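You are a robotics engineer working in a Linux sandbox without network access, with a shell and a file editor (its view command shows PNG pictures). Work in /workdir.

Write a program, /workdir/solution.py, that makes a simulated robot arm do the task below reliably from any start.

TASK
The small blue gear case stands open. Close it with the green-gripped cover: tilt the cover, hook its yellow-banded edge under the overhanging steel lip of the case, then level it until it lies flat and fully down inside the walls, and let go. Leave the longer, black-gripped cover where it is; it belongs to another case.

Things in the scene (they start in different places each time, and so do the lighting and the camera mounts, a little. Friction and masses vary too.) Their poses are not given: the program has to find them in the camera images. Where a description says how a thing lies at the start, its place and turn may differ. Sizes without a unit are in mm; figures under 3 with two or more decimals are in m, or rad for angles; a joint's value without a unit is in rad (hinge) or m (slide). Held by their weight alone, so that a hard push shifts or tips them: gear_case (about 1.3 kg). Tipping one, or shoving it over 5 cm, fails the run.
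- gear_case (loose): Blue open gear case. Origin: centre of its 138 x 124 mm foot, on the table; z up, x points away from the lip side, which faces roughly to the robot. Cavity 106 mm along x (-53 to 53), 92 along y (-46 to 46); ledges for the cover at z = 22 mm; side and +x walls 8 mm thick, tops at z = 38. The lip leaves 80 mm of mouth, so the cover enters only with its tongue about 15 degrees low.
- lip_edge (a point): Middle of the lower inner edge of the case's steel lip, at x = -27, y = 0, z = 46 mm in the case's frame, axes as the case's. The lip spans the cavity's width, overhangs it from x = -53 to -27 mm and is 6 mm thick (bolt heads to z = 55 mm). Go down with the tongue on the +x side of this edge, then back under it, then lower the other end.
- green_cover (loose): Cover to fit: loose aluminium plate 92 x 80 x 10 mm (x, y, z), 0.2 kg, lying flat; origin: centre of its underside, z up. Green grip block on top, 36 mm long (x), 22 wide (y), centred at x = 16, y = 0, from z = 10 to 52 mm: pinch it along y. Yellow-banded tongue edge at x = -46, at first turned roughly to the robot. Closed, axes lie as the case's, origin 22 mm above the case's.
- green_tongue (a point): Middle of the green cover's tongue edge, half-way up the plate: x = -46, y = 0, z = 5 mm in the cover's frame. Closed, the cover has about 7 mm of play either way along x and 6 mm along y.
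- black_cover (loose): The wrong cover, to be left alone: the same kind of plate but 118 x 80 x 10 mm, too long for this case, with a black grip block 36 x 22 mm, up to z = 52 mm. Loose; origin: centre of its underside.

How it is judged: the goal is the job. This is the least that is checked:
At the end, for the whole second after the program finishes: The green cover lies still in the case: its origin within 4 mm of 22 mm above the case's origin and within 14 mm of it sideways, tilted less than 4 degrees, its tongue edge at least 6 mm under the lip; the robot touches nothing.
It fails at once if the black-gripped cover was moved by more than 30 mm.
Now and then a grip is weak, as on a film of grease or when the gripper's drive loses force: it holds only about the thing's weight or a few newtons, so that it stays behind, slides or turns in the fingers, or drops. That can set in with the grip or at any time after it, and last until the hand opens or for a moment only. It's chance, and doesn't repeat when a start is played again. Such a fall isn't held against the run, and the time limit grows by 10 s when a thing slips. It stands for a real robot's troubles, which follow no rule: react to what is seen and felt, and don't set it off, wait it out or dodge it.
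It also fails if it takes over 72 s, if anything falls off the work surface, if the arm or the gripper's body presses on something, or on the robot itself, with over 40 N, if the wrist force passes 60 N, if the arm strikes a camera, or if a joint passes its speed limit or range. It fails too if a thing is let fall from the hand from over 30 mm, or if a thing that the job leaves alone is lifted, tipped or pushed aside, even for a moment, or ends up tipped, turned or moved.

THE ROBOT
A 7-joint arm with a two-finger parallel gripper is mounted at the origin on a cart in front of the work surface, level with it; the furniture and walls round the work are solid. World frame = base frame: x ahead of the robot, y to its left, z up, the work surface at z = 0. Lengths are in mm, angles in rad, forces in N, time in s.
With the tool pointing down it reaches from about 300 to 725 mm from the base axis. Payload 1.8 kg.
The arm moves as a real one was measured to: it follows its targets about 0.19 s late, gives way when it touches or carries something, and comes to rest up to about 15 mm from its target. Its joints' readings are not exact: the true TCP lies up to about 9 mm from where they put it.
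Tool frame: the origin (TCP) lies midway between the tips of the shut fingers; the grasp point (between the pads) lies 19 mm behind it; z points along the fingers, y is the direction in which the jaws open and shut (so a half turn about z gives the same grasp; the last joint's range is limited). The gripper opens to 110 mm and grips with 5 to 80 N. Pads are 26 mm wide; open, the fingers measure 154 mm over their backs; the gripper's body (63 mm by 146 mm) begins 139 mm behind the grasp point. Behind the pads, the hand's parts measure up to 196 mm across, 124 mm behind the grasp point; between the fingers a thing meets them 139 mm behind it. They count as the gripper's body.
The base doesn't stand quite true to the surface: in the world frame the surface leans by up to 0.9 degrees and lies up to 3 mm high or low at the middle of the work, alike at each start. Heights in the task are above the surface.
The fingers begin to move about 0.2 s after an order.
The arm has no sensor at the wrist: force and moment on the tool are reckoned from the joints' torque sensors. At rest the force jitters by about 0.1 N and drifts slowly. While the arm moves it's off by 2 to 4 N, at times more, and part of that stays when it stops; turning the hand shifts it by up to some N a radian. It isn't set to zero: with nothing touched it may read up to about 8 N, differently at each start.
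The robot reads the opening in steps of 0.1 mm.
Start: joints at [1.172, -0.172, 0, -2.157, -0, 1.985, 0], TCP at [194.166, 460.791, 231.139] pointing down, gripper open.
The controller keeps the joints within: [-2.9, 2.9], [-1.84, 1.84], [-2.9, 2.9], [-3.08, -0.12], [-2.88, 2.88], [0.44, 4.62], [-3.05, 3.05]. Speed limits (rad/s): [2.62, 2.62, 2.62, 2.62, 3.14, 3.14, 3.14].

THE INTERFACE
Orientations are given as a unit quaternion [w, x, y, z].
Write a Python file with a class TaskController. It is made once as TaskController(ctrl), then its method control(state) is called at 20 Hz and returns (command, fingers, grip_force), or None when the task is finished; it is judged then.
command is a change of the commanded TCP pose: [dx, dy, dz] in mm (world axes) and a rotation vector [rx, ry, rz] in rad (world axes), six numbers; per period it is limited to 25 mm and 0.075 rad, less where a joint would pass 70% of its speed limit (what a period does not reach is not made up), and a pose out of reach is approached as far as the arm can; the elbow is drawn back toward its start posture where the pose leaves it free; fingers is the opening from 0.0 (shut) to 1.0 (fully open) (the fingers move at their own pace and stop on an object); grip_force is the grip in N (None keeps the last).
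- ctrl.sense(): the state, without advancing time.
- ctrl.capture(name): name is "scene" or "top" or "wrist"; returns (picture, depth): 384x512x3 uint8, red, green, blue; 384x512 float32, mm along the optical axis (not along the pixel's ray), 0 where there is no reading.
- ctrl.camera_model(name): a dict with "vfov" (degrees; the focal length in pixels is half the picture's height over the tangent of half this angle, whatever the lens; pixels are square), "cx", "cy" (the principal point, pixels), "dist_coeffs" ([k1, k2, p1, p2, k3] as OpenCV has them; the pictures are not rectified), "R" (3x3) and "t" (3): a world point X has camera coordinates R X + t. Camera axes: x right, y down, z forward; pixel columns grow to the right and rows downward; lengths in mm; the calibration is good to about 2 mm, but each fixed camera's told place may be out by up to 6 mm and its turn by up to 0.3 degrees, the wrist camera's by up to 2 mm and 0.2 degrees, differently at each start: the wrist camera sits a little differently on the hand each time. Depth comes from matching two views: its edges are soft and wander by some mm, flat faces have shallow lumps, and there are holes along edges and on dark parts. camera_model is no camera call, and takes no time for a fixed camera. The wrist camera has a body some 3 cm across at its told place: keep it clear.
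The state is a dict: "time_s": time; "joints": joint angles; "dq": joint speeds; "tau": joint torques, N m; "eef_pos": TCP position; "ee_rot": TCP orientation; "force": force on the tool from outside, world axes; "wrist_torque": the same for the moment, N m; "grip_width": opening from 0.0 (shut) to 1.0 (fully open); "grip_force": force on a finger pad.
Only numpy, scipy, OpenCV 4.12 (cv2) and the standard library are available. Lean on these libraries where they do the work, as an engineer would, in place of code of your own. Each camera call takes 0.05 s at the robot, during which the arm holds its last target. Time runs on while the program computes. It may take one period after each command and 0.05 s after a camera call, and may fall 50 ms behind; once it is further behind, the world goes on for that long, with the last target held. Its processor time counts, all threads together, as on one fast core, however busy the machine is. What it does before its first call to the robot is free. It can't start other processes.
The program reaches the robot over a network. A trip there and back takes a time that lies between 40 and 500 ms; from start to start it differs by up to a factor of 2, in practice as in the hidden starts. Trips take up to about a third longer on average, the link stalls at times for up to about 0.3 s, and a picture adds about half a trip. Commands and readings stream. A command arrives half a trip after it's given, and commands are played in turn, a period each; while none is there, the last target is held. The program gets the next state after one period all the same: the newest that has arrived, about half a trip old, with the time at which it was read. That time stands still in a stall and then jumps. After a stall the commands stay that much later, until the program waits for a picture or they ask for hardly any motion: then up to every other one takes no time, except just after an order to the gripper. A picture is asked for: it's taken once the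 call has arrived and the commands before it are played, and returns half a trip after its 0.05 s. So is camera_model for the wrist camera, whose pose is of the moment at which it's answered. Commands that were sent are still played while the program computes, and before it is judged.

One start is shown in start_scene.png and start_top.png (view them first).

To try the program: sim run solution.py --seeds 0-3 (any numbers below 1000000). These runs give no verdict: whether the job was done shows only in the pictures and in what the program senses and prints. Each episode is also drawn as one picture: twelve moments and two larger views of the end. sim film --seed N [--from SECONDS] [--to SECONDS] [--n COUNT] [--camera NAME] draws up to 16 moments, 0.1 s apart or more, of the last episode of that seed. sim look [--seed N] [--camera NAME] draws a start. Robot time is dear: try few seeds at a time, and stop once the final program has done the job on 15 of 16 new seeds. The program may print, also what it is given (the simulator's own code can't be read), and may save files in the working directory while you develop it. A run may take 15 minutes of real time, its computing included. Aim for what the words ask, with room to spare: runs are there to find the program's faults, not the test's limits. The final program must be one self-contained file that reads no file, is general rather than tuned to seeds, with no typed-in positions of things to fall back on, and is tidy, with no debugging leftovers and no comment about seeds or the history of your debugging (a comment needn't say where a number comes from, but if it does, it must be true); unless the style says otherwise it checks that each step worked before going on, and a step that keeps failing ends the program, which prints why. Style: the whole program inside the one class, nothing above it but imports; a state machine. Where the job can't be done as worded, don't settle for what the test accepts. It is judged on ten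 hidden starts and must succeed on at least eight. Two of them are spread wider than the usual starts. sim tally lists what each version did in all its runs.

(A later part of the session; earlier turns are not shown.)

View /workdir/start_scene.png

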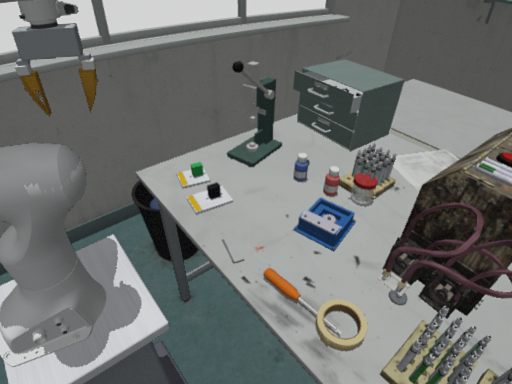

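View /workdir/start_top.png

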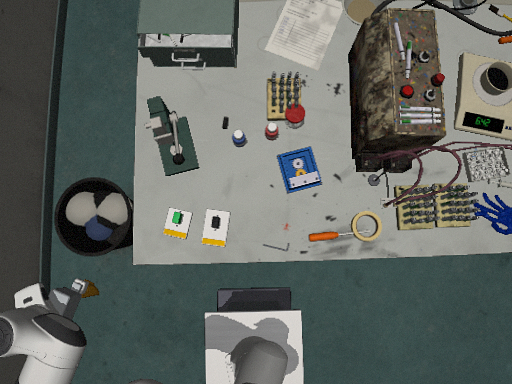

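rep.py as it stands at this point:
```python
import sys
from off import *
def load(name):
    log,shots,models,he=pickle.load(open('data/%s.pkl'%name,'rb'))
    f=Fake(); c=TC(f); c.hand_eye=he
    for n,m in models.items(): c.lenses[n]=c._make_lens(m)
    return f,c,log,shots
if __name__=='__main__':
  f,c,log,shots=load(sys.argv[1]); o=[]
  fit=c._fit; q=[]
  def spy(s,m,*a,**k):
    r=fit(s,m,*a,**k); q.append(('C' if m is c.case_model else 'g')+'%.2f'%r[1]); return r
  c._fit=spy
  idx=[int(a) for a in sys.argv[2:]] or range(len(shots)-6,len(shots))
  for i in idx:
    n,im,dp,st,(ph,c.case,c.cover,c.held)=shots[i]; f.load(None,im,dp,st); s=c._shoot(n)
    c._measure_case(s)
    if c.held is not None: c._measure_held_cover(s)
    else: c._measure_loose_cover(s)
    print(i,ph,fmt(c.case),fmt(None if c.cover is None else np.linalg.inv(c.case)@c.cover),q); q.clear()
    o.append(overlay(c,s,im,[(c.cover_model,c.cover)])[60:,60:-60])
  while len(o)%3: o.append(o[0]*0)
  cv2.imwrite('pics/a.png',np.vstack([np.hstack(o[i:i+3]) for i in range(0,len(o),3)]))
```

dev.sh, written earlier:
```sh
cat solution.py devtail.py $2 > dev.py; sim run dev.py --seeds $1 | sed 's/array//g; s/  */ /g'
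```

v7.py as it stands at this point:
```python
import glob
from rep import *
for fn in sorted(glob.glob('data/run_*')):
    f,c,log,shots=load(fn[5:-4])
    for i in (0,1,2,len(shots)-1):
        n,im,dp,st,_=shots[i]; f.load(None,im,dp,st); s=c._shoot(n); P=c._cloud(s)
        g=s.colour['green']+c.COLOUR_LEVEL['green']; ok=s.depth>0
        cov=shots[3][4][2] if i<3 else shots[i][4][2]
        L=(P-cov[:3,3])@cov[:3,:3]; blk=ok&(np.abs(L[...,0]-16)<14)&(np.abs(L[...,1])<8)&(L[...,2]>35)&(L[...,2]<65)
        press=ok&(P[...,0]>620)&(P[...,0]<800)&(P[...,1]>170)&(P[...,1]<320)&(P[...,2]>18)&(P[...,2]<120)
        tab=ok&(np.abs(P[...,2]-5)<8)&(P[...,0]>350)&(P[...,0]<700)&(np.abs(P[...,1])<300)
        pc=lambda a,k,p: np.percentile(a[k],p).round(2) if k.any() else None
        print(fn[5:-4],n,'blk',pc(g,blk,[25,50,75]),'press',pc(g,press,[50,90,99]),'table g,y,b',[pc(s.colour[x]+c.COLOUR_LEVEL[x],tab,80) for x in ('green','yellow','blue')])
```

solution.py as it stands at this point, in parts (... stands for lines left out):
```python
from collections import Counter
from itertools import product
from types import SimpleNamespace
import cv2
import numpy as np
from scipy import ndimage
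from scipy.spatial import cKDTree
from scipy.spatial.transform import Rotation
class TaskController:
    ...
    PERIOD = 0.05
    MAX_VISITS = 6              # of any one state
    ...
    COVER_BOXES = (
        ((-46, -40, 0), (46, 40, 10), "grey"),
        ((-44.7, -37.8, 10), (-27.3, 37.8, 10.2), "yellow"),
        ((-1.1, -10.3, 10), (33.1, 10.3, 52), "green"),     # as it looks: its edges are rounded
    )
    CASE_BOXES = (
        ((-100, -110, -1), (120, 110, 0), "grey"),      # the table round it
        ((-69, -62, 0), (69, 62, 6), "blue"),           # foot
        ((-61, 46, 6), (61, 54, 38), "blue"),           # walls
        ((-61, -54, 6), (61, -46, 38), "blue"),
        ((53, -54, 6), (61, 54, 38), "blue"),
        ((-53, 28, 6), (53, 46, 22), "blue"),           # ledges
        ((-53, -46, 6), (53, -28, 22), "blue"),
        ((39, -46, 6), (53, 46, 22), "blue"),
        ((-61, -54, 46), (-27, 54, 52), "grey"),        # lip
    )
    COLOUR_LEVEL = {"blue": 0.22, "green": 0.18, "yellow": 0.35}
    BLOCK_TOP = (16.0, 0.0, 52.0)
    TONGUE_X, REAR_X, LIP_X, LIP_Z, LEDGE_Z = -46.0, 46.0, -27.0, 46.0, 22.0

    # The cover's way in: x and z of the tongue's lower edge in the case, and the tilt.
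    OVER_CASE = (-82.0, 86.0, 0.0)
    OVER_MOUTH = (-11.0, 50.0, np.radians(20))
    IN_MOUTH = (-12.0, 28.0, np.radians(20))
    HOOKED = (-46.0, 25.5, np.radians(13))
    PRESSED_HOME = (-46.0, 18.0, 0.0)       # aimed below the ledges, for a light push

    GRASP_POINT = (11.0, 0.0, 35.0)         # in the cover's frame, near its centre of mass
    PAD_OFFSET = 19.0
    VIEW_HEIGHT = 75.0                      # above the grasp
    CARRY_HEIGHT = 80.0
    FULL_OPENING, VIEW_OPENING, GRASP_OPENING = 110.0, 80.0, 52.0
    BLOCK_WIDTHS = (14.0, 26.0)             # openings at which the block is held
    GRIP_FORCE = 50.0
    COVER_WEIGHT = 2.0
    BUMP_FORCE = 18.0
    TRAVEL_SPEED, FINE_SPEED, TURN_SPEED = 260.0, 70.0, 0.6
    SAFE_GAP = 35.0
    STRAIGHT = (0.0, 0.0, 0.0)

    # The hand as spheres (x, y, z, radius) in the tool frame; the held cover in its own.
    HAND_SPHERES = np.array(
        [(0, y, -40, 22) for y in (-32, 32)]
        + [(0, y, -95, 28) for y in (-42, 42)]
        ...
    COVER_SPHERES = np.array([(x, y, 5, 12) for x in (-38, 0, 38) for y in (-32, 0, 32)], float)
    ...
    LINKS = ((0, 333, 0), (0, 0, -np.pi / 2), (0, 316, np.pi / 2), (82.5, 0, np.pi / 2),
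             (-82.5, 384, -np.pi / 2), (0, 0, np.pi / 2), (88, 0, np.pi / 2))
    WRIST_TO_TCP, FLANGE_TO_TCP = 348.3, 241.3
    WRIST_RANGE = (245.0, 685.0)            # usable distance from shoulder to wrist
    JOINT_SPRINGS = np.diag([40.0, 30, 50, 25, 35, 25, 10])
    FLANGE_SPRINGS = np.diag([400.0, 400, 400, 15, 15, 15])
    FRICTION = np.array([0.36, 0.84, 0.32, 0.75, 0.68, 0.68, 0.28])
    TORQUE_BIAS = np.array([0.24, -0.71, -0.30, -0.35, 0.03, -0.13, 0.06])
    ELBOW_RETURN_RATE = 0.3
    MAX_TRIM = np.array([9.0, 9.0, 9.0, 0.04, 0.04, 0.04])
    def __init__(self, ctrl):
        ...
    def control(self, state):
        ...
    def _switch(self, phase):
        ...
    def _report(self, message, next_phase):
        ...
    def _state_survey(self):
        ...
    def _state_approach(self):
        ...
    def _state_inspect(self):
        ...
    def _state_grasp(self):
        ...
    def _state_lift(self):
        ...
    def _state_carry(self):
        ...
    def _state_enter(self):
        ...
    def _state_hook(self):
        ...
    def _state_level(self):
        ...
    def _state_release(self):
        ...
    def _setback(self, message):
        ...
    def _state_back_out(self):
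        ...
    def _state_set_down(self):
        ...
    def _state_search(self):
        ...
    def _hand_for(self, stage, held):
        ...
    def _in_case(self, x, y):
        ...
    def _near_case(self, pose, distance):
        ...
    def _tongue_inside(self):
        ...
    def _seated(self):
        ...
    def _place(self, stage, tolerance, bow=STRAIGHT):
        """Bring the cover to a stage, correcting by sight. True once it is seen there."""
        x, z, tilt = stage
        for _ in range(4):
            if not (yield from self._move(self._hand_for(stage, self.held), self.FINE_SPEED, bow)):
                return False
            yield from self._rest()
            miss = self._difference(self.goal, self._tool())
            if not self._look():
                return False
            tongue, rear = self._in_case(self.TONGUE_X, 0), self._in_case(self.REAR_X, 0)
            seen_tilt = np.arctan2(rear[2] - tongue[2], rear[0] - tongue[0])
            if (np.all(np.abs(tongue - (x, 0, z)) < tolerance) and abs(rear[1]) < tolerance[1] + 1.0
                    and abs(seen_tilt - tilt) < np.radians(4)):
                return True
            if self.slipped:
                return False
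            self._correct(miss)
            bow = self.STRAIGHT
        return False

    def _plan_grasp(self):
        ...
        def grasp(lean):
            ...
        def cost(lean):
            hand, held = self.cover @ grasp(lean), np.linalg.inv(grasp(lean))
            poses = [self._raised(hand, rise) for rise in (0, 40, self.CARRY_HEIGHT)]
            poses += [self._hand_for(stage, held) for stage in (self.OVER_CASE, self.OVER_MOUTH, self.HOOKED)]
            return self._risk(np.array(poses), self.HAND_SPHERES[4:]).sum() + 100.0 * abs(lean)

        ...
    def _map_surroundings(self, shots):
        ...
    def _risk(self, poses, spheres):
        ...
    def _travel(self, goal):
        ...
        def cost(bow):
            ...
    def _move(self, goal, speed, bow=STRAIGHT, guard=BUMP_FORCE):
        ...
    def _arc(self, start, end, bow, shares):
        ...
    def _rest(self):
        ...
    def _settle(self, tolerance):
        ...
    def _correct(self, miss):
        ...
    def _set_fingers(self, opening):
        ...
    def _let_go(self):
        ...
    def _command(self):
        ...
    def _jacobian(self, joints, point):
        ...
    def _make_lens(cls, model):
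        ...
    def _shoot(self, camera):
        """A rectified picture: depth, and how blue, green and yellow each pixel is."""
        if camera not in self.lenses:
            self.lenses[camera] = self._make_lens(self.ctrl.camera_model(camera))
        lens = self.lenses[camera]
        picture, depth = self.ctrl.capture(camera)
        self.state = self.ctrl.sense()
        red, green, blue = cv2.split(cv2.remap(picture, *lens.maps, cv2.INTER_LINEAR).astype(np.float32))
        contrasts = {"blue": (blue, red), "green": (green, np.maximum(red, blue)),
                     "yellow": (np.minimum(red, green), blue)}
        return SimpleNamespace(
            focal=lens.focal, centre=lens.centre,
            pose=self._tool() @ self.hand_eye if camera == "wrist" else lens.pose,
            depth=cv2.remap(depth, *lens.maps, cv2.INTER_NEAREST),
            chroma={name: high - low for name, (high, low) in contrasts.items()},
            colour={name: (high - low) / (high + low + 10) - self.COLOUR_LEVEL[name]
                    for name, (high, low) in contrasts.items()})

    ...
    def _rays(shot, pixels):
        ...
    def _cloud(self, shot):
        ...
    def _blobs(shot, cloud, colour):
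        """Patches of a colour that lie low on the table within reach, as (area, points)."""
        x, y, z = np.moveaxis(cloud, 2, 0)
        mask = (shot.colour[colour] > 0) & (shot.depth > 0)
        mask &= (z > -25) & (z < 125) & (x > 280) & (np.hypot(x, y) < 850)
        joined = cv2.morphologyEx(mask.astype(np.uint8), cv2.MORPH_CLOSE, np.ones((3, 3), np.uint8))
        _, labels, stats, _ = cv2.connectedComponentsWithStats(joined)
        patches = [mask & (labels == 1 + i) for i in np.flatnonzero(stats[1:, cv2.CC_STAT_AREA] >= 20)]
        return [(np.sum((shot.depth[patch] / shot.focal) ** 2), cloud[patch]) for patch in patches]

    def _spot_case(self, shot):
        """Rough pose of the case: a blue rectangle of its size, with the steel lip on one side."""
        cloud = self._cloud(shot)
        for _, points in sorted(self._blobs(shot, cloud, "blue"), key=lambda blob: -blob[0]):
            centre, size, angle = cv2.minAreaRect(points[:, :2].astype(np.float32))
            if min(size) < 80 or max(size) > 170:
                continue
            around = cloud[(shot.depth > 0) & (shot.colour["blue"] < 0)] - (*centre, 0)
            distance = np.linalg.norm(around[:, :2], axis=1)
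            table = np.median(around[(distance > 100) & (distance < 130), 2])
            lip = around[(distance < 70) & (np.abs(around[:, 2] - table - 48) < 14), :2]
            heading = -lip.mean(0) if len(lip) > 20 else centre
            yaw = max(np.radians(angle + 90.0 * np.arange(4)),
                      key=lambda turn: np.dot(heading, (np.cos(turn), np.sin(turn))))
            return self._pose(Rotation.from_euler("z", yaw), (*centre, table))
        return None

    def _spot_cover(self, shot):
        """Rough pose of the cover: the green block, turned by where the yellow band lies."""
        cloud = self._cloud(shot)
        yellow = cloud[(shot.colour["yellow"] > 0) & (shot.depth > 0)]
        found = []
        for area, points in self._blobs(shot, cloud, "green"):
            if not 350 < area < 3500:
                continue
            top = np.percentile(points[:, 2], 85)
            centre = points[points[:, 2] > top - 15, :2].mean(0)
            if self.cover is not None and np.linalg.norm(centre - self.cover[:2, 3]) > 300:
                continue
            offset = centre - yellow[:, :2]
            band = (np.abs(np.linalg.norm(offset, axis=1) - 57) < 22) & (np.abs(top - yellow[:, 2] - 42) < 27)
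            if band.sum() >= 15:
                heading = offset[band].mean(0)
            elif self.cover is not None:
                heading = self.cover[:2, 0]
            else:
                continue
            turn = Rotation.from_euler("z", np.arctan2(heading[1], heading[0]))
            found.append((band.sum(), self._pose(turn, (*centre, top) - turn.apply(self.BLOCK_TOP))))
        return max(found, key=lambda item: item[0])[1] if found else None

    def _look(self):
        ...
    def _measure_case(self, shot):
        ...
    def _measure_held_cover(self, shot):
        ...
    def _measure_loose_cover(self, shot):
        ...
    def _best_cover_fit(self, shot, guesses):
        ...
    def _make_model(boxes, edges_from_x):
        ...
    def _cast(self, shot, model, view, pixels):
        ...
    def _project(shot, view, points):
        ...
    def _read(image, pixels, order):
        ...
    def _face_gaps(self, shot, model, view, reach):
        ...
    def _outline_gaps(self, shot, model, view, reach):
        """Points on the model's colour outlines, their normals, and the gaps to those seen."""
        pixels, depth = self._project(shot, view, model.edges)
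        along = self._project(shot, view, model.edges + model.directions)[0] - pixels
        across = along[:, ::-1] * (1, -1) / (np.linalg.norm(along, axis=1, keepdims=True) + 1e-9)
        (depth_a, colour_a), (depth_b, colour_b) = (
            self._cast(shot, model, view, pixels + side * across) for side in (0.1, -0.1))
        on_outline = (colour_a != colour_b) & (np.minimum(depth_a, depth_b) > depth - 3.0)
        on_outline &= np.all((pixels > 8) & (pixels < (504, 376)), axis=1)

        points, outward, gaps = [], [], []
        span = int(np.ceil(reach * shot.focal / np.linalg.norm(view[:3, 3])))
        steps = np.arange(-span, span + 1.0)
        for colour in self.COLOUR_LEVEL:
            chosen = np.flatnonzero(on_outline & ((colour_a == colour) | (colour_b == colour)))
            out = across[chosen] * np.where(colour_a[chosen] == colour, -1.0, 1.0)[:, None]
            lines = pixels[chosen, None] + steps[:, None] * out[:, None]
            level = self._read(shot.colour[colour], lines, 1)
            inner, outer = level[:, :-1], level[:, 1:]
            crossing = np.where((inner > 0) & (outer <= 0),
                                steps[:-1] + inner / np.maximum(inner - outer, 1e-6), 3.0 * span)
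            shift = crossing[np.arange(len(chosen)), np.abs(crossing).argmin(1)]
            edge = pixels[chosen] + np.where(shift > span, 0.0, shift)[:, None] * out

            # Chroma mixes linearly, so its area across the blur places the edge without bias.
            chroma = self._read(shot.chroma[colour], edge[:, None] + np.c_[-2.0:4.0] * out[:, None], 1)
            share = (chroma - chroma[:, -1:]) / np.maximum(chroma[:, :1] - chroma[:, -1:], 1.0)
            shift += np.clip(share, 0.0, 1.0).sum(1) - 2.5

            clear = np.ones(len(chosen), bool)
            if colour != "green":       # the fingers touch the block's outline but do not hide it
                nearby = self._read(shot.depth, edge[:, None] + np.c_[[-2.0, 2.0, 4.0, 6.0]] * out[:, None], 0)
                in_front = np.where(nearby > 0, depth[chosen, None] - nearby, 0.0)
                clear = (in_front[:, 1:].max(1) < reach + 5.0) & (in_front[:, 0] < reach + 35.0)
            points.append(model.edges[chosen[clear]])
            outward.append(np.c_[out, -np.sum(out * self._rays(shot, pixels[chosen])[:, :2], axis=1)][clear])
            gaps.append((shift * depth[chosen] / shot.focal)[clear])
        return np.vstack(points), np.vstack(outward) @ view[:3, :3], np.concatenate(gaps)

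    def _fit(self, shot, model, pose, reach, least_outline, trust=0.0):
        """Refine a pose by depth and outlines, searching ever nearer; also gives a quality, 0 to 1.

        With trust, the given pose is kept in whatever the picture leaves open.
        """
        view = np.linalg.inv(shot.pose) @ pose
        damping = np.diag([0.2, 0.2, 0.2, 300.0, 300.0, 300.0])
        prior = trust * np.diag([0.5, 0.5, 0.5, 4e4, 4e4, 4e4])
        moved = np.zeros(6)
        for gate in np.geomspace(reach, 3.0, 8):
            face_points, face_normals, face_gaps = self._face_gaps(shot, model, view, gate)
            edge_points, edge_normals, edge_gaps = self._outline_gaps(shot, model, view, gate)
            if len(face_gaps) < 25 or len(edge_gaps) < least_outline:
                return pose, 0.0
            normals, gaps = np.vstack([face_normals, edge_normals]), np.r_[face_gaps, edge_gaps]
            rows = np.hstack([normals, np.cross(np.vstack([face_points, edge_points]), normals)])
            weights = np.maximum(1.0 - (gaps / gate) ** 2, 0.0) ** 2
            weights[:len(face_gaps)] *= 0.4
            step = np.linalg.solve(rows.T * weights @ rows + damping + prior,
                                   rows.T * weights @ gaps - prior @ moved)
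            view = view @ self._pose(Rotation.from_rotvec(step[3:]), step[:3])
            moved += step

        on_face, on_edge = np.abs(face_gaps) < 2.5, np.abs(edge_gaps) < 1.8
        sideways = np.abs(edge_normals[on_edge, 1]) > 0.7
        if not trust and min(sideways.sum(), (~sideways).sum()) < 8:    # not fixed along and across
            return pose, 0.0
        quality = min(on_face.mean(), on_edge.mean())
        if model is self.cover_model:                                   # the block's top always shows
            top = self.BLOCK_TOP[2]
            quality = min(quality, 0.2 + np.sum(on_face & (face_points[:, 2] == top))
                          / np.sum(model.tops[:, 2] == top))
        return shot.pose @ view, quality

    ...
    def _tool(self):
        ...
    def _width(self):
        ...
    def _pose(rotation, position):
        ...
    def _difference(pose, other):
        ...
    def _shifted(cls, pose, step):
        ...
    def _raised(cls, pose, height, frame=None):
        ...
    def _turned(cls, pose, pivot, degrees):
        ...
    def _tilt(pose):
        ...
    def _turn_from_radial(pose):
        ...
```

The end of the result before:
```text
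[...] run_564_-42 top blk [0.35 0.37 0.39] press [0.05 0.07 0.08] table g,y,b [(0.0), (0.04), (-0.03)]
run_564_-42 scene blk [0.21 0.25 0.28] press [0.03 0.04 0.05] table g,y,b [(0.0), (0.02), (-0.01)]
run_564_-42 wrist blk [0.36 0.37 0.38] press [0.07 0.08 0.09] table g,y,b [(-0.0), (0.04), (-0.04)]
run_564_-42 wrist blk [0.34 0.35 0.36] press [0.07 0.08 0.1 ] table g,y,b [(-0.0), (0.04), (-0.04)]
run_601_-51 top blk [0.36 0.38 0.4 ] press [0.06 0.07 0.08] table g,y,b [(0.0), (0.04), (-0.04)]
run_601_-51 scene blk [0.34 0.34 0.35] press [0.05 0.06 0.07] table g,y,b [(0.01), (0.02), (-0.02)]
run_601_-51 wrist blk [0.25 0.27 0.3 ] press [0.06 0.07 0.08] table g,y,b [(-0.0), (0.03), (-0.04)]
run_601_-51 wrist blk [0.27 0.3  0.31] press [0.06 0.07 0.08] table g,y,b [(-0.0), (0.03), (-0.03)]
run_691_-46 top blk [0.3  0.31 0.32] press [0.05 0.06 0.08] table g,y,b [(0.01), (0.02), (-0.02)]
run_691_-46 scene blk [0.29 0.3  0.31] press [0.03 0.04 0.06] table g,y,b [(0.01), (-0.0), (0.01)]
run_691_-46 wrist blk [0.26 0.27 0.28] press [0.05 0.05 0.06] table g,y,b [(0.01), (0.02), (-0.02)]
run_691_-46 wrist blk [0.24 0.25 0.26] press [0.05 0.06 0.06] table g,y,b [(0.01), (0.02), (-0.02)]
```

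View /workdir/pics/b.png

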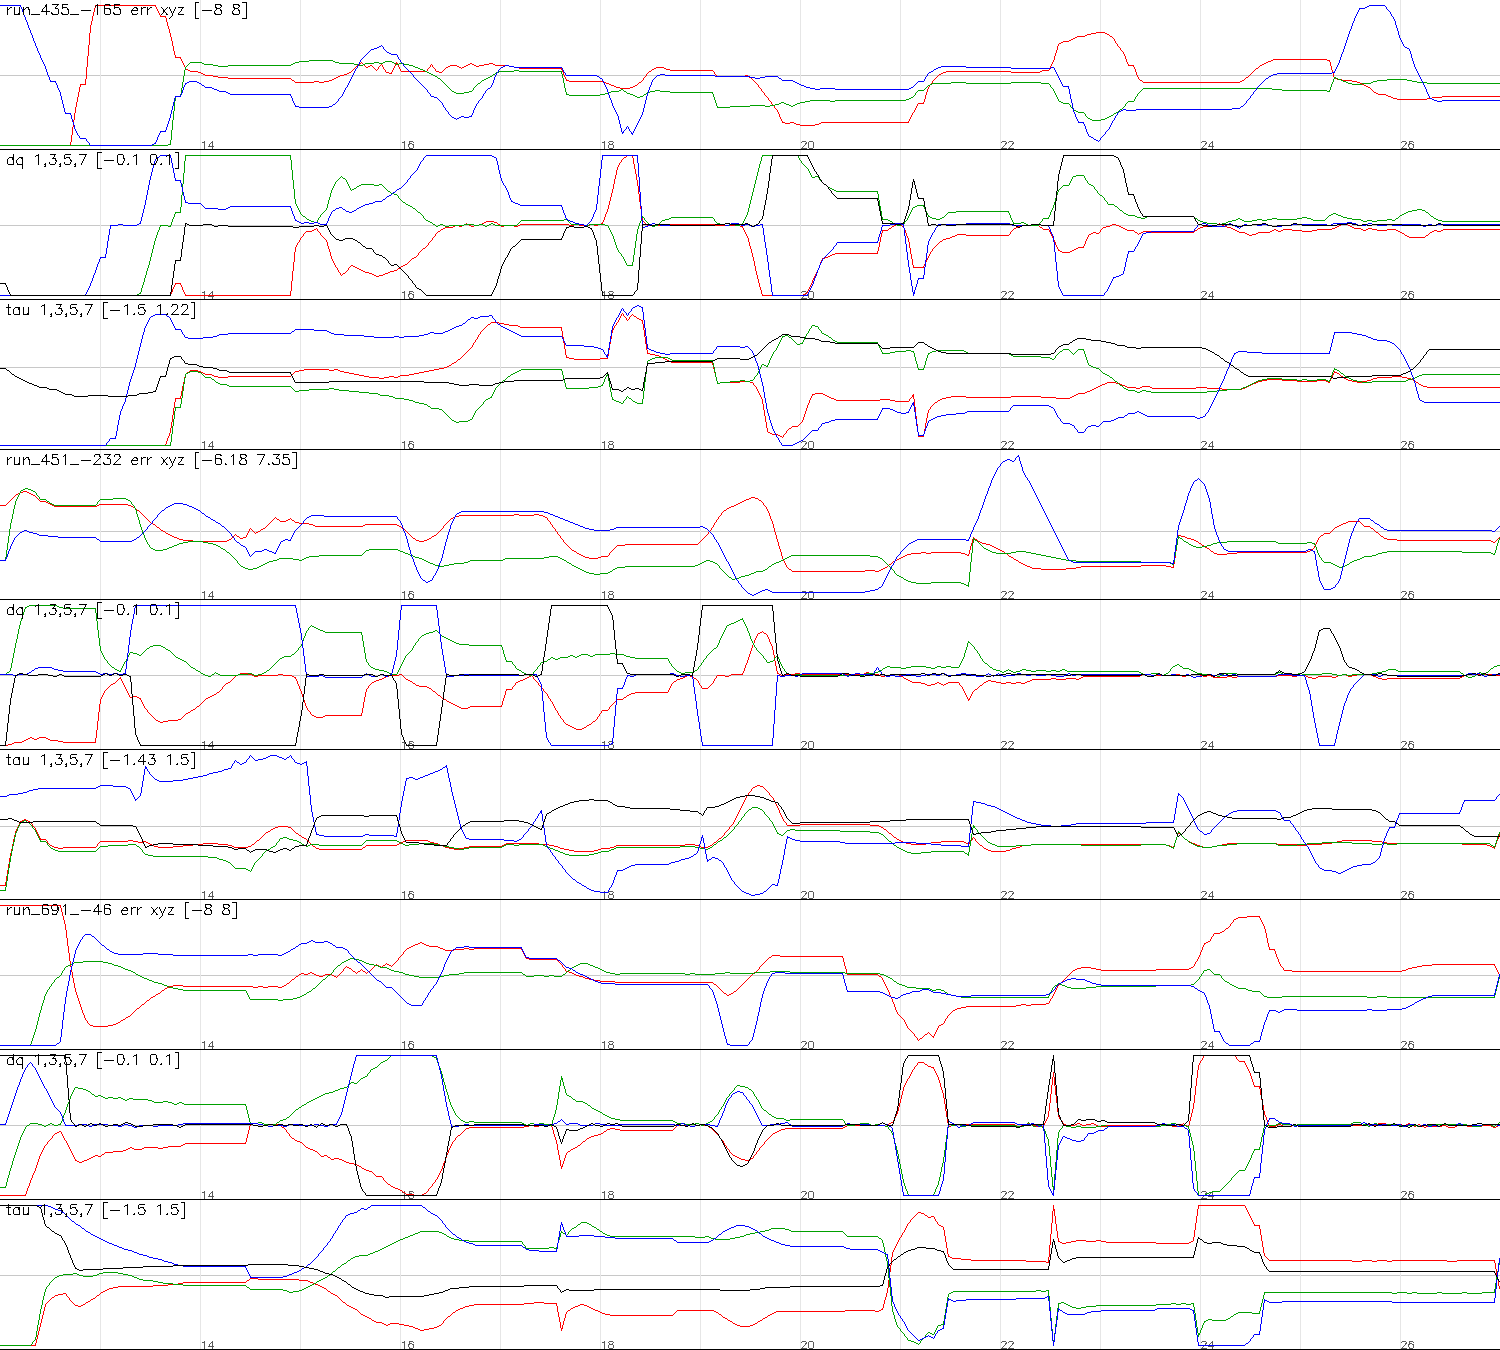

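```bash
cd /workdir; python3 - <<'E'
s=open('solution.py').read()
def rep(a,b):
    global s
    assert s.count(a)==1,a
    s=s.replace(a,b)
def between(a,b,new):
    global s
    i=s.index(a); j=s.index(b,i); s=s[:i]+new+s[j:]
rep('COLOUR_LEVEL = {"blue": 0.22, "green": 0.18, "yellow": 0.35}','COLOUR_LEVEL = {"blue": 0.2, "green": 0.14, "yellow": 0.25}')
rep('''        contrasts = {"blue"''','''        glare = np.percentile(picture[::4, ::4].min(2), 1)
        contrasts = {"blue"''')
rep("colour={name: (high - low) / (high + low + 10) - self.COLOUR_LEVEL[name]","colour={name: (high - low) / (np.maximum(high + low - 2 * glare, 0) + 30) / self.COLOUR_LEVEL[name]")
rep("A rectified picture: depth, and how blue, green and yellow each pixel is.","A rectified picture: depth, and how blue, green and yellow each pixel is (above 1: clearly).")
rep("mask = (shot.colour[colour] > 0) &","mask = (shot.colour[colour] > 1) &")
rep('(shot.colour["blue"] < 0)','(shot.colour["blue"] < 1)')
rep('(shot.colour["yellow"] > 0)','(shot.colour["yellow"] > 1)')
rep("level = self._read(shot.colour[colour], lines, 1)","level = self._read(shot.colour[colour], lines, 1) - 0.6")
rep('''        (depth_a, colour_a), (depth_b, colour_b) = (
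            self._cast(shot, model, view, pixels + side * across) for side in (0.1, -0.1))
        on_outline = (colour_a != colour_b) & (np.minimum(depth_a, depth_b) > depth - 3.0)
        on_outline &= np.all(''','''        colour_a, colour_b = (self._cast(shot, model, view, pixels + side * across)[1] for side in (0.1, -0.1))
        on_outline = (colour_a != colour_b) & np.all(''')
rep("(~sideways).sum()) < 8: ","(~sideways).sum()) < 6: ")
rep("HOOKED = (-46.0,","HOOKED = (-47.0,")
rep("PRESSED_HOME = (-46.0,","PRESSED_HOME = (-47.5,")
rep("SAFE_GAP = 35.0","SAFE_GAP = 25.0")
rep(".sum() + 100.0 * abs(lean)",".sum() + 0.4 * np.degrees(lean) ** 2")
rep('''                    and abs(seen_tilt - tilt) < np.radians(4)):
                return True
''','''                    and abs(seen_tilt - tilt) < np.radians(4)):
                side = self.case[:3, 1]     # a sideways lag tends to last into the next stage
                self._correct(np.r_[side * (side @ miss[:3]), 0.0, 0.0, 0.0])
                return True
''')
open('solution.py','w').write(s)
E
sed -i "s/g=s.colour\['green'\]+c.COLOUR_LEVEL\['green'\]/g=s.colour['green']/; s/s.colour\[x\]+c.COLOUR_LEVEL\[x\]/s.colour[x]/" v7.py; python3 v7.py | sed 's/np.float32//g'
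cat > all.py <<'E'
import glob,sys
from rep import *
for fn in sorted(glob.glob('data/run_*')):
    f,c,log,shots=load(fn[5:-4]); fit=c._fit; q=[]
    def spy(s,m,*a,**k):
        r=fit(s,m,*a,**k); q.append(('C' if m is c.case_model else 'g')+'%.0f'%(100*r[1])); return r
    c._fit=spy; out=[]
    for n,im,dp,st,(ph,c.case,c.cover,c.held) in shots:
        f.load(None,im,dp,st); s=c._shoot(n)
        if n!='wrist' or ph=='search': out.append('%s:%d%d'%(n,c._spot_case(s) is not None,c._spot_cover(s) is not None)); continue
        c._measure_case(s); (c._measure_held_cover if c.held is not None else c._measure_loose_cover)(s)
        out.append(ph[:3]+':'+','.join(q[:5])); q.clear()
    print(fn[9:-4],' '.join(out))
E
python3 all.py
```

```text
run_435_-165 top blk [2.09 2.14 2.17] press [0.3  0.4  0.46] table g,y,b [np.float64(0.08), np.float64(0.06), np.float64(-0.04)]
run_435_-165 scene blk [2.09 2.2  2.23] press [0.27 0.36 0.48] table g,y,b [np.float64(0.06), np.float64(0.02), np.float64(0.0)]
run_435_-165 wrist blk [2.15 2.22 2.33] press [0.11 0.2  0.24] table g,y,b [np.float64(0.04), np.float64(0.07), np.float64(-0.07)]
run_435_-165 wrist blk [2.13 2.22 2.32] press None table g,y,b [np.float64(0.03), np.float64(0.07), np.float64(-0.07)]
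run_451_-232 top blk [2.26 2.4  2.5 ] press [0.31 0.4  0.47] table g,y,b [np.float64(0.0), np.float64(0.11), np.float64(-0.11)]
run_451_-232 scene blk [1.63 2.02 2.08] press [0.22 0.3  0.36] table g,y,b [np.float64(0.1), np.float64(0.0), np.float64(0.02)]
run_451_-232 wrist blk [1.12 1.2  1.3 ] press None table g,y,b [np.float64(0.02), np.float64(0.1), np.float64(-0.1)]
run_451_-232 wrist blk [1.5  1.52 1.56] press None table g,y,b [np.float64(0.02), np.float64(0.11), np.float64(-0.11)]
run_525_-48 top blk [2.19 2.23 2.3 ] press [0.31 0.39 0.46] table g,y,b [np.float64(0.06), np.float64(0.08), np.float64(-0.06)]
run_525_-48 scene blk [2.09 2.22 2.23] press [0.2  0.3  0.39] table g,y,b [np.float64(0.07), np.float64(-0.01), np.float64(0.04)]
run_525_-48 wrist blk [2.14 2.23 2.32] press [0.28 0.32 0.37] table g,y,b [np.float64(0.09), np.float64(0.03), np.float64(-0.02)]
run_525_-48 wrist blk [2.19 2.29 2.41] press [0.26 0.34 0.38] table g,y,b [np.float64(0.09), np.float64(0.03), np.float64(-0.02)]
run_564_-42 top blk [2.29 2.43 2.56] press [0.34 0.43 0.51] table g,y,b [np.float64(0.0), np.float64(0.14), np.float64(-0.16)]
run_564_-42 scene blk [1.69 2.08 2.31] press [0.31 0.41 0.51] table g,y,b [np.float64(0.04), np.float64(0.08), np.float64(-0.07)]
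run_564_-42 wrist blk [2.36 2.4  2.46] press [0.43 0.48 0.54] table g,y,b [np.float64(-0.02), np.float64(0.15), np.float64(-0.18)]
run_564_-42 wrist blk [2.24 2.3  2.36] press [0.43 0.49 0.57] table g,y,b [np.float64(-0.02), np.float64(0.15), np.float64(-0.19)]
run_601_-51 top blk [2.46 2.55 2.67] press [0.4  0.48 0.54] table g,y,b [np.float64(0.02), np.float64(0.16), np.float64(-0.17)]
run_601_-51 scene blk [2.56 2.57 2.64] press [0.36 0.46 0.59] table g,y,b [np.float64(0.05), np.float64(0.09), np.float64(-0.08)]
run_601_-51 wrist blk [1.61 1.73 1.9 ] press [0.38 0.44 0.48] table g,y,b [np.float64(-0.02), np.float64(0.13), np.float64(-0.17)]
run_601_-51 wrist blk [1.76 1.9  2.03] press [0.4  0.45 0.51] table g,y,b [np.float64(-0.02), np.float64(0.13), np.float64(-0.16)]
run_691_-46 top blk [2.05 2.11 2.18] press [0.33 0.41 0.49] table g,y,b [np.float64(0.06), np.float64(0.09), np.float64(-0.08)]
run_691_-46 scene blk [2.15 2.2  2.32] press [0.21 0.3  0.46] table g,y,b [np.float64(0.04), np.float64(-0.01), np.float64(0.03)]
run_691_-46 wrist blk [1.73 1.78 1.83] press [0.29 0.34 0.39] table g,y,b [np.float64(0.04), np.float64(0.08), np.float64(-0.08)]
run_691_-46 wrist blk [1.65 1.7  1.74] press [0.32 0.38 0.43] table g,y,b [np.float64(0.04), np.float64(0.08), np.float64(-0.08)]
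435_-165 top:11 scene:11 ins:g98 gra:g98 lif:g97 car:C97,g97 ent:C0,C79,g88 ent:C0,C89,g89 hoo:C94,g95 hoo:C95,g95 lev:C96,g98 ins:C97,g96
451_-232 top:11 scene:11 ins:g98 gra:g97 lif:g96 car:C95,g97 ent:C0,C81,g95 ent:C0,C83,g97 hoo:C93,g96 lev:C96,g96 ins:C92,g93 wrist:11 ins:C91,g95 wrist:11 ins:C93,g96 wrist:11 ins:C93,g96 wrist:11 ins:C92,g95 wrist:11
525_-48 top:11 scene:11 app:g99 gra:g97 lif:g96 car:C97,g97 ent:C0,C89,g98 ent:C0,C84,g97 ent:C0,C90,g97 hoo:C95,g89 lev:C98,g96 rel:C96,g95
564_-42 top:11 scene:11 ins:g99 gra:g96 lif:g95 car:C93,g95 ent:C0,C0,g98 ent:C0,C0,g95 ent:C0,C0,g93 ent:C0,C0,g96 hoo:C0,C88,g94 hoo:C97,g97 hoo:C94,g98 wrist:11 ins:C95,g96
601_-51 top:11 scene:11 app:g98 gra:g96 lif:g97 car:C95,g98 ent:C0,C82,g90 ent:C0,C63,g92 ent:C0,C94,g95 hoo:C96,g93 hoo:C98,g96 lev:C96,g94 rel:C93,g94
691_-46 top:11 scene:11 ins:g99 gra:g97 lif:g96 car:C91,g95 ent:C0,C86,g99 ent:C0,C85,g96 ent:C0,C92,g96 hoo:C98,g93 hoo:C96,g93 lev:C96,g95 ins:C93,g94
```

```bash
cd /workdir; sed -i 's/"green": 0.14/"green": 0.11/' solution.py; bash dev.sh 6,17,20,23,4 | cut -c1-230
```

```text
seed 6: ran (32.87 s, 0.34 s of it while the program computed)
 peaks (forces smoothed over 0.04 s; joint_speed as a share of its limit): {'wrist_N': 3.48, 'joint_speed': 0.25}
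 printed:
 trip 0.39 case [ 469.3 -162. 1.7] [ 0. 0. -4.1] cover [444.7 135.5 -2.3] [ 0. 0. -23.5]
 6.6 inspect loose True [450.9 136.5 10. ] [ 0.1 -0.7 -22.5] | rel [-39.7 296.5 8.3] [ 0.1 -0.7 -18.5] g0.99
 10.3 grasp tongue [-86.3 310.3 7.4] [ 0.1 -0.5 -18.1] miss [1.1 0.6 0.6] [-0. -0.1 0.2] held (([-12.8, 0.4, 15.9]), 0.0) case [ 469.3 -162. 1.7] w19.8 g50 F [ 0. -1. 2.] g0.98
 12.5 lift tongue [-84.2 312.4 81.6] [ 0.4 -0.6 -18.1] miss [-1. -1.3 -1.5] [-0.3 -0.1 0. ] held (([-12.6, 0.3, 15.9]), 0.1) case [ 469.3 -162. 1.7] w19.8 g50 F [ 0. -1. -2.] g0.98
 15.5 carry tongue [-82.9 -2.2 86.4] [-1.1 -0.3 0.1] miss [ 1.2 1.6 -0.7] [ 0.9 -0. 0.4] held (([-12.5, 0.6, 15.9]), 0.4) case [ 469.3 -162. 1.7] w19.8 g50 F [ 2. 0. -1.] g0.99
 18.7 enter tongue [-13.1 -2.3 48.4] [ -0.4 -19.1 0.1] miss [ 1.2 -1.1 1.9] [ 0.1 -0.4 -0.3] held (([-13. , 0.6, 15.9]), -0.1) case [ 471.3 -163.2 8.6] w19.8 g50 F [ 1. 0. -1.] C0.98 C0.00 C0.79 g0.90
 20.5 enter tongue [-11.4 -0.8 50.3] [ 0.1 -19.9 -0.1] miss [-0.1 0.7 0.1] [ 0.1 -0.2 0.2] held (([-13.1, 0.4, 15.7]), -0.1) case [ 471.5 -162.9 8.5] w19.8 g50 F [2. 0. 0.] C0.00 C0.94 g0.88
 22.5 enter tongue [-13.6 -0.8 27.7] [ -0.4 -20. -0.2] miss [ 1.6 -0.1 0.4] [ 0.1 -0.1 -0. ] held (([-12.8, 0.5, 15.8]), 0.1) case [ 471.9 -162.1 8.5] w19.8 g50 F [ 1. 0. -0.] C0.00 C0.92 g0.92
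 24.5 hook tongue [-43.3 0.5 26.2] [ 0.4 -13.6 0. ] miss [-2.9 0.3 -1.1] [-0.1 0.5 0.2] held (([-12.9, 0.5, 15.9]), 0.1) case [ 471.2 -162.7 8.2] w19.8 g50 F [ 2. -1. -1.] C0.95 g0.95
 26.1 hook tongue [-47.7 -0.5 26.2] [ 0.1 -12.2 -0.3] miss [0. 0.4 0.3] [0. 0. 0.1] held (([-13.4, 0.4, 15.5]), -0.7) case [ 471.3 -162.3 8.1] w19.8 g50 F [2. 1. 0.] C0.96 g0.92
 28.1 level tongue [-47. 2.4 21.9] [ 0.2 -0.4 0.2] miss [-0.5 -0.6 -4.3] [-0.1 0.2 0.1] held (([-13.1, 0.5, 15.7]), -0.4) case [ 471.5 -164.4 7.9] w19.8 g50 F [0. 1. 1.] C0.96 g0.96
 31.4 inspect loose True [ 470.4 -164. 30.3] [-0.8 -0.5 -5. ] | rel [-0.6 2.6 22. ] [-0.1 -0.2 -1. ] C0.92 g0.97
 31.4 s, inspect: the cover is seated, its tongue 20 mm under the lip -> done
 file run_469_-162
seed 17: ran (31.32 s, 0.32 s of it while the program computed)
 peaks (forces smoothed over 0.04 s; joint_speed as a share of its limit): {'wrist_N': 3.79, 'joint_speed': 0.25}
 printed:
 trip 0.32 case [ 638.7 -200.2 -2.9] [ 0. 0. -3.8] cover [432.9 91.9 -0. ] [ 0. 0. 21.6]
 5.4 inspect loose True [445.8 88.3 9.9] [-0.7 -0.6 24. ] | rel [-211.6 275.1 12.8] [-0.7 -0.6 27.8] g0.98
 9.3 grasp tongue [-253.3 254.1 11.7] [-0.7 -0.6 28.1] miss [ 1.1 -0.2 0.6] [-0.1 -0.1 0.2] held (([-10.7, -0.4, 16. ]), 0.1) case [ 638.7 -200.2 -2.9] w19.8 g50 F [5. 0. 0.] g0.98
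 11.4 lift tongue [-250.5 256.1 81.5] [-0.4 -1.1 28.2] miss [-1.7 -2. -1.8] [-0.3 0. 0. ] held (([-10.6, -0.5, 16.1]), 0.3) case [ 638.7 -200.2 -2.9] w19.8 g50 F [ 5. -0. -5.] g0.97
 15.8 carry tongue [-80.2 4.6 83.3] [ 1. -0.3 1.1] miss [-2.2 -5.3 2.2] [-1.1 0.4 -0.8] held (([-10.8, -0.3, 16.2]), 0.3) case [ 638.7 -200.2 -2.9] w19.8 g50 F [ 5. -0. -5.] g0.99
 18.9 enter tongue [-14.5 -1.3 47.6] [ -0.1 -19. -0.4] miss [ 2.7 -1.4 2.9] [-0. -0.6 0.1] held (([-10.9, -0.6, 16.1]), 0.1) case [ 647.9 -207.6 9.2] w19.8 g50 F [ 5. 1. -2.] C0.95 C0.00 C0.84 g0.95
 20.7 enter tongue [-13.8 -1.5 25.6] [ -0.7 -19.2 0.1] miss [ 2.9 -0.5 2.1] [ 0.1 -0.6 0.2] held (([-10.7, -0.3, 16.1]), 0.1) case [ 646.7 -206.1 10.2] w19.8 g50 F [ 5. 0. -4.] C0.00 C0.89 g0.96
 22.8 hook tongue [-46.8 4.7 26.2] [ 1. -12.8 0.4] miss [-2.4 -3.7 0.9] [-0.7 0.4 -0.4] held (([-11.5, -0.3, 15.7]), -0.7) case [ 647.7 -207.2 9. ] w19.8 g50 F [ 6. -1. -4.] C0.95 g0.95
 24.4 hook tongue [-48.4 0.9 25. ] [ 0.4 -12.7 0.3] miss [ 1.1 -1. 0.7] [-0.3 -0.3 -0.5] held (([-11.4, -0.3, 15.9]), -0.5) case [ 647.8 -207.4 8.9] w19.8 g50 F [ 7. -1. -3.] C0.96 g0.96
 26.4 level tongue [-48.1 2.8 21.9] [ 0.5 -0.5 0.4] miss [ 1.2 -0.8 -4.2] [-0.5 0.1 0. ] held (([-11.2, -0.1, 16.3]), -0.2) case [ 647.4 -209.9 8.5] w19.8 g50 F [ 4. -1. -3.] C0.95 g0.94
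 29.8 inspect loose True [ 645.5 -208.6 30.7] [-0.9 -0.9 -5.4] | rel [-1.7 3.1 22.1] [ 0. -0.5 -0.4] C0.94 g0.95
 29.8 s, inspect: the cover is seated, its tongue 21 mm under the lip -> done
 file run_638_-200
seed 20: ran (38.73 s, 0.35 s of it while the program computed)
 peaks (forces smoothed over 0.04 s; joint_speed as a share of its limit): {'wrist_N': 7.51, 'joint_speed': 0.2}
 printed:
 trip 0.22 case [ 547.2 -158.9 3.6] [0. 0. 1.4] cover [441.1 -0.1 -1.2] [ 0. 0. 26.6]
 5.6 inspect loose True [449.8 0.6 9.2] [-0.8 -0.3 26. ] | rel [-93.3 161.9 5.6] [-0.8 -0.3 24.6] g0.97
 8.9 grasp tongue [-135. 143.4 4.7] [-0.6 -0.4 25.5] miss [ 1. -0.5 0.4] [ 0. -0.1 0.1] held (([-10. , -0.3, 16.2]), 0.2) case [ 547.2 -158.9 3.6] w19.8 g50 F [ 6. -1. 1.] g0.99
 10.9 lift tongue [-131.1 144.5 78.8] [-0.7 -0.9 25.6] miss [-3. -2.2 -4. ] [-0.3 0.3 0. ] held (([-10.5, -0. , 20.9]), 0.2) case [ 547.2 -158.9 3.6] w19.4 g50 F [ 6. -1. -2.] g0.98
 10.9 s, lift: the cover has slipped -> set_down
 18.0 inspect loose True [451.7 -1.5 9. ] [-0.7 -0.2 25.9] | rel [-91.5 159.8 5.4] [-0.7 -0.2 24.4] g0.97
 21.4 grasp tongue [-132.9 141.4 4.9] [-0.6 -0.2 25.6] miss [ 1.1 -0.8 0.5] [-0.1 -0.1 0. ] held (([-9.6, -0. , 15.9]), 0.1) case [ 547.2 -158.9 3.6] w19.5 g50 F [ 6. -1. 0.] g0.97
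 23.4 lift tongue [-128.9 141.8 83.8] [-0.7 -0.6 25.2] miss [-3. -0.9 -4. ] [-0. 0.3 0.1] held (([-9.7, -0.2, 16. ]), 0.2) case [ 547.2 -158.9 3.6] w19.5 g50 F [ 8. -2. -2.] g0.97
 25.9 carry tongue [-80.1 -1.2 86.3] [-0.5 -0.1 0.2] miss [-1.7 0.7 -0.3] [ 0.3 0.2 -0.1] held (([-9.5, -0.1, 15.9]), 0.1) case [ 547.2 -158.9 3.6] w19.5 g50 F [ 8. -3. -2.] g0.99
 28.8 enter tongue [-11.3 -1.4 49.8] [ 0.2 -19.8 -0.2] miss [ 0.2 -1.6 -0.2] [-0.2 -0.2 0. ] held (([-9.6, -0.2, 16. ]), 0.2) case [ 553.1 -155.3 8.6] w19.5 g50 F [ 8. -2. 2.] C0.96 C0.00 C0.82 g0.99
 30.4 enter tongue [-10.5 -0.5 28.4] [ -0.3 -19.6 0.2] miss [ 1. -0.3 -0.7] [-0.1 -0.2 0.1] held (([-9.6, 0. , 16. ]), 0.1) case [ 550.6 -154.7 9.2] w19.5 g50 F [ 6. -3. 1.] C0.00 C0.90 g0.98
 32.1 hook tongue [-46.2 2.4 27.5] [ 0.4 -13.7 -0.1] miss [-3.6 -1.6 -1.8] [-0.5 0.5 -0.1] held (([-10.1, 0. , 16. ]), 0.1) case [ 553.1 -155.3 8.2] w19.5 g50 F [ 9. -4. -0.] C0.92 g0.38 g0.96
 34.1 level tongue [-44. 2.3 22.7] [ 1.2 -0.5 0.4] miss [-3.4 -0.7 -5. ] [-0.9 0.7 -0.2] held (([-9.9, 0.1, 16. ]), -0.1) case [ 553.6 -157.3 8. ] w19.5 g50 F [ 8. -4. 1.] C0.97 g0.96
 37.3 inspect loose True [ 555.2 -156.9 30.4] [-0.8 -0.3 0.4] | rel [ 2.3 2.5 22. ] [-0. -0.1 -0.6] C0.94 g0.95
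 37.3 s, inspect: the cover is seated, its tongue 17 mm under the lip -> done
 file run_547_-158
seed 23: ran (35.85 s, 0.33 s of it while the program computed)
 peaks (forces smoothed over 0.04 s; joint_speed as a share of its limit): {'wrist_N': 2.7, 'joint_speed': 0.68}
 printed:
 trip 0.28 case [564.9 -42.1 9.7] [ 0. 0. -14.] cover [503.7 137.5 10.1] [ 0. 0. -25.3]
 6.4 inspect loose True [510.9 141.2 9.9] [ -0. -0.8 -23. ] | rel [-96.6 164.7 0.2] [-0. -0.8 -9. ] g0.99
 12.6 grasp tongue [-147.6 173. -0.8] [-0.1 -0.7 -9.4] miss [-2.3 1.2 -0.7] [0. 0.1 0.1] held (([-30.4, 0. , 8.2]), -20.2) case [564.9 -42.1 9.7] w20.0 g50 F [-6. -4. 2.] g0.98
 15.1 lift tongue [-146.6 173.1 80.6] [-0.2 -1.2 -9.1] miss [-3.4 0.8 -2.5] [ 0.2 0.5 -0.2] held (([-30.4, 0.2, 8.2]), -20.1) case [564.9 -42.1 9.7] w19.9 g50 F [-6. -4. -2.] g0.94
 17.6 carry tongue [-79.9 1.1 87. ] [-0.3 -0. -0.3] miss [-2.2 -0.4 -1.2] [ 0.3 -0.1 0.1] held (([-30.5, 0.1, 8.3]), -20.1) case [564.9 -42.1 9.7] w19.9 g50 F [-6. -3. -1.] g0.95
 20.8 enter tongue [-11.4 5.1 55.3] [ 0.8 -19. -0.6] miss [-1.2 -4. -4.1] [-0.8 -0.8 0.1] held (([-30.5, 0. , 8.2]), -20.1) case [569.5 -39.3 9.3] w19.9 g50 F [-8. -3. 0.] C0.93 C0.00 C0.00 g0.95
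 22.2 enter tongue [-12.8 2.3 52.7] [ 0.5 -19.6 -0. ] miss [ 1. -2.2 -2.2] [-0.3 -0.4 -0.2] held (([-30.5, -0.3, 8.2]), -20.1) case [569.5 -39.3 9.3] w19.9 g50 F [-6. -3. 1.] C0.00 C0.00 g0.96
 23.7 enter tongue [-10. -1.8 51.3] [ -0.9 -20.1 0.3] miss [-0.7 1.2 -1.6] [0.3 0.1 0.1] held (([-30.6, 0.2, 8.2]), -20.1) case [569.5 -39.3 9.3] w19.9 g50 F [-7. -2. -1.] C0.00 C0.00 g0.95
 25.9 enter tongue [-9.9 0.6 31.2] [ 0.3 -20.3 -0.4] miss [-1.8 0.3 -3.5] [0.1 0.4 0.3] held (([-30.5, 0.1, 8.1]), -20.2) case [569.5 -39.3 9.3] w19.9 g50 F [-7. -4. 1.] C0.00 C0.00 g0.96
 27.8 hook tongue [-38.6 -5.1 26.8] [ -0.7 -14.2 0.5] miss [-2. 3.5 0.5] [0.7 0.1 0.3] held (([-30.6, -0.2, 8.4]), -19.9) case [564.5 -36. 6.2] w19.9 g50 F [-8. -2. -1.] C0.95 g0.95
 29.2 hook tongue [-48.4 -2.4 25.1] [ -0.8 -12.2 0.9] miss [0.3 0.4 0.9] [ 0.1 -0.1 0.2] held (([-31.3, 0.5, 7.8]), -20.6) case [564.7 -35.6 6.5] w19.9 g50 F [-6. -3. -1.] C0.98 g0.94
 31.3 level tongue [-51.2 0.6 22.3] [ 0.1 -0.5 0.1] miss [ 0.7 -0.6 -7.1] [ 0.2 1.2 -0.3] held (([-31.3, 0.5, 7.7]), -20.9) case [567.9 -36.7 8.4] w19.9 g50 F [-6. -3. 4.] C0.94 g0.99
 34.3 inspect loose True [564. -36.9 31. ] [ -0.1 -0.7 -14. ] | rel [-5.2 0.8 21.9] [ 0.2 -0.1 -0.8] C0.95 g0.95
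 34.3 s, inspect: the cover is seated, its tongue 24 mm under the lip -> done
 file run_564_-42
seed 4: ran (31.62 s, 0.27 s of it while the program computed)
 peaks (forces smoothed over 0.04 s; joint_speed as a share of its limit): {'wrist_N': 3.24, 'joint_speed': 0.2}
 printed:
 trip 0.31 case [ 567.8 -137.5 1. ] [ 0. 0. -14.7] cover [374.5 288.5 3.8] [ 0. 0. -1.3]
 5.7 inspect loose True [385.3 288. 8.4] [ 0.2 -1.1 -1.3] | rel [-284.8 365.1 7.4] [ 0.2 -1.1 13.5] g0.99
 10.1 grasp tongue [-331.8 354. 6.3] [ 0.2 -0.8 14.2] miss [-1.1 -0.7 -1.5] [-0.1 0.1 0.1] held (([-14.5, 0.1, 17.8]), -0.4) case [ 567.8 -137.5 1. ] w19.8 g50 F [-4. 3. -0.] g0.99
 12.2 lift tongue [-331.9 356.6 80.6] [ 0.6 -0.7 14. ] miss [-1.8 -2.7 -2.5] [-0.3 0.1 0.1] held (([-14.7, -0.2, 17.8]), -0.5) case [ 567.8 -137.5 1. ] w19.8 g50 F [-3. 4. -5.] g0.99
 16.4 carry tongue [-81.1 3.8 84.4] [ 0.3 -0.3 0.3] miss [-1.9 -3.7 1.2] [-0.3 0.2 -0.1] held (([-14.6, -0. , 17.9]), -0.3) case [ 567.8 -137.5 1. ] w19.8 g50 F [-5. 3. -3.] g0.98
 19.5 enter tongue [-13.2 2.5 48. ] [ 0.5 -19.6 -0.5] miss [ 0.2 -5.7 2. ] [-1. -0.1 0.2] held (([-14.5, 0.2, 17.8]), -0.3) case [ 581. -141.8 6.6] w19.8 g50 F [-4. 4. -3.] C0.96 C0.00 C0.81 g1.00
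 21.1 enter tongue [-9.7 0.5 50.2] [ -0.2 -20. 0. ] miss [-1.1 -0.3 -0.2] [ 0. -0. -0.1] held (([-14.4, 0.2, 17.8]), -0.2) case [ 580.9 -141.7 6.5] w19.8 g50 F [-3. 5. -5.] C0.00 C0.81 g0.97
 22.8 enter tongue [-13.5 -1.3 27.7] [ 0. -19.8 0.1] miss [1.6 0.3 0.5] [ 0.2 -0.1 0. ] held (([-14.5, 0.1, 17.7]), -0.5) case [ 580.8 -141.1 6.5] w19.8 g50 F [-3. 5. -3.] C0.00 C0.81 g0.97
 24.7 hook tongue [-45.5 2. 26.8] [ 0.3 -12.8 0.4] miss [-2.4 -1.4 -1.2] [-0.1 0.4 -0.5] held (([-15.4, 0.1, 17.7]), -1.1) case [ 580.4 -141.6 6.3] w19.8 g50 F [-3. 4. -3.] C0.94 g0.84
 26.8 level tongue [-45.3 3.9 22.5] [ 0.9 -0.4 0.5] miss [-1.7 -0.5 -4.2] [-0.2 0.5 -0.5] held (([-15.1, -0.3, 17.7]), -1.1) case [ 579.6 -144.6 5.7] w19.8 g50 F [-3. 5. -2.] C0.95 g0.97
 30.1 inspect loose True [ 581.2 -143.5 28.2] [ -0.9 -0.4 -14.5] | rel [ 1. 3.7 22.2] [-0.3 0.1 -0.4] C0.95 g0.96
 30.1 s, inspect: the cover is seated, its tongue 18 mm under the lip -> done
 file run_567_-137
seed 4 drawn, picture: /workdir/pics/film_14_4.png
seed 6 drawn, picture: /workdir/pics/film_14_6.png
seed 17 drawn, picture: /workdir/pics/film_14_17.png
seed 20 drawn, picture: /workdir/pics/film_14_20.png
seed 23 drawn, picture: /workdir/pics/film_14_23.png
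5 run
```

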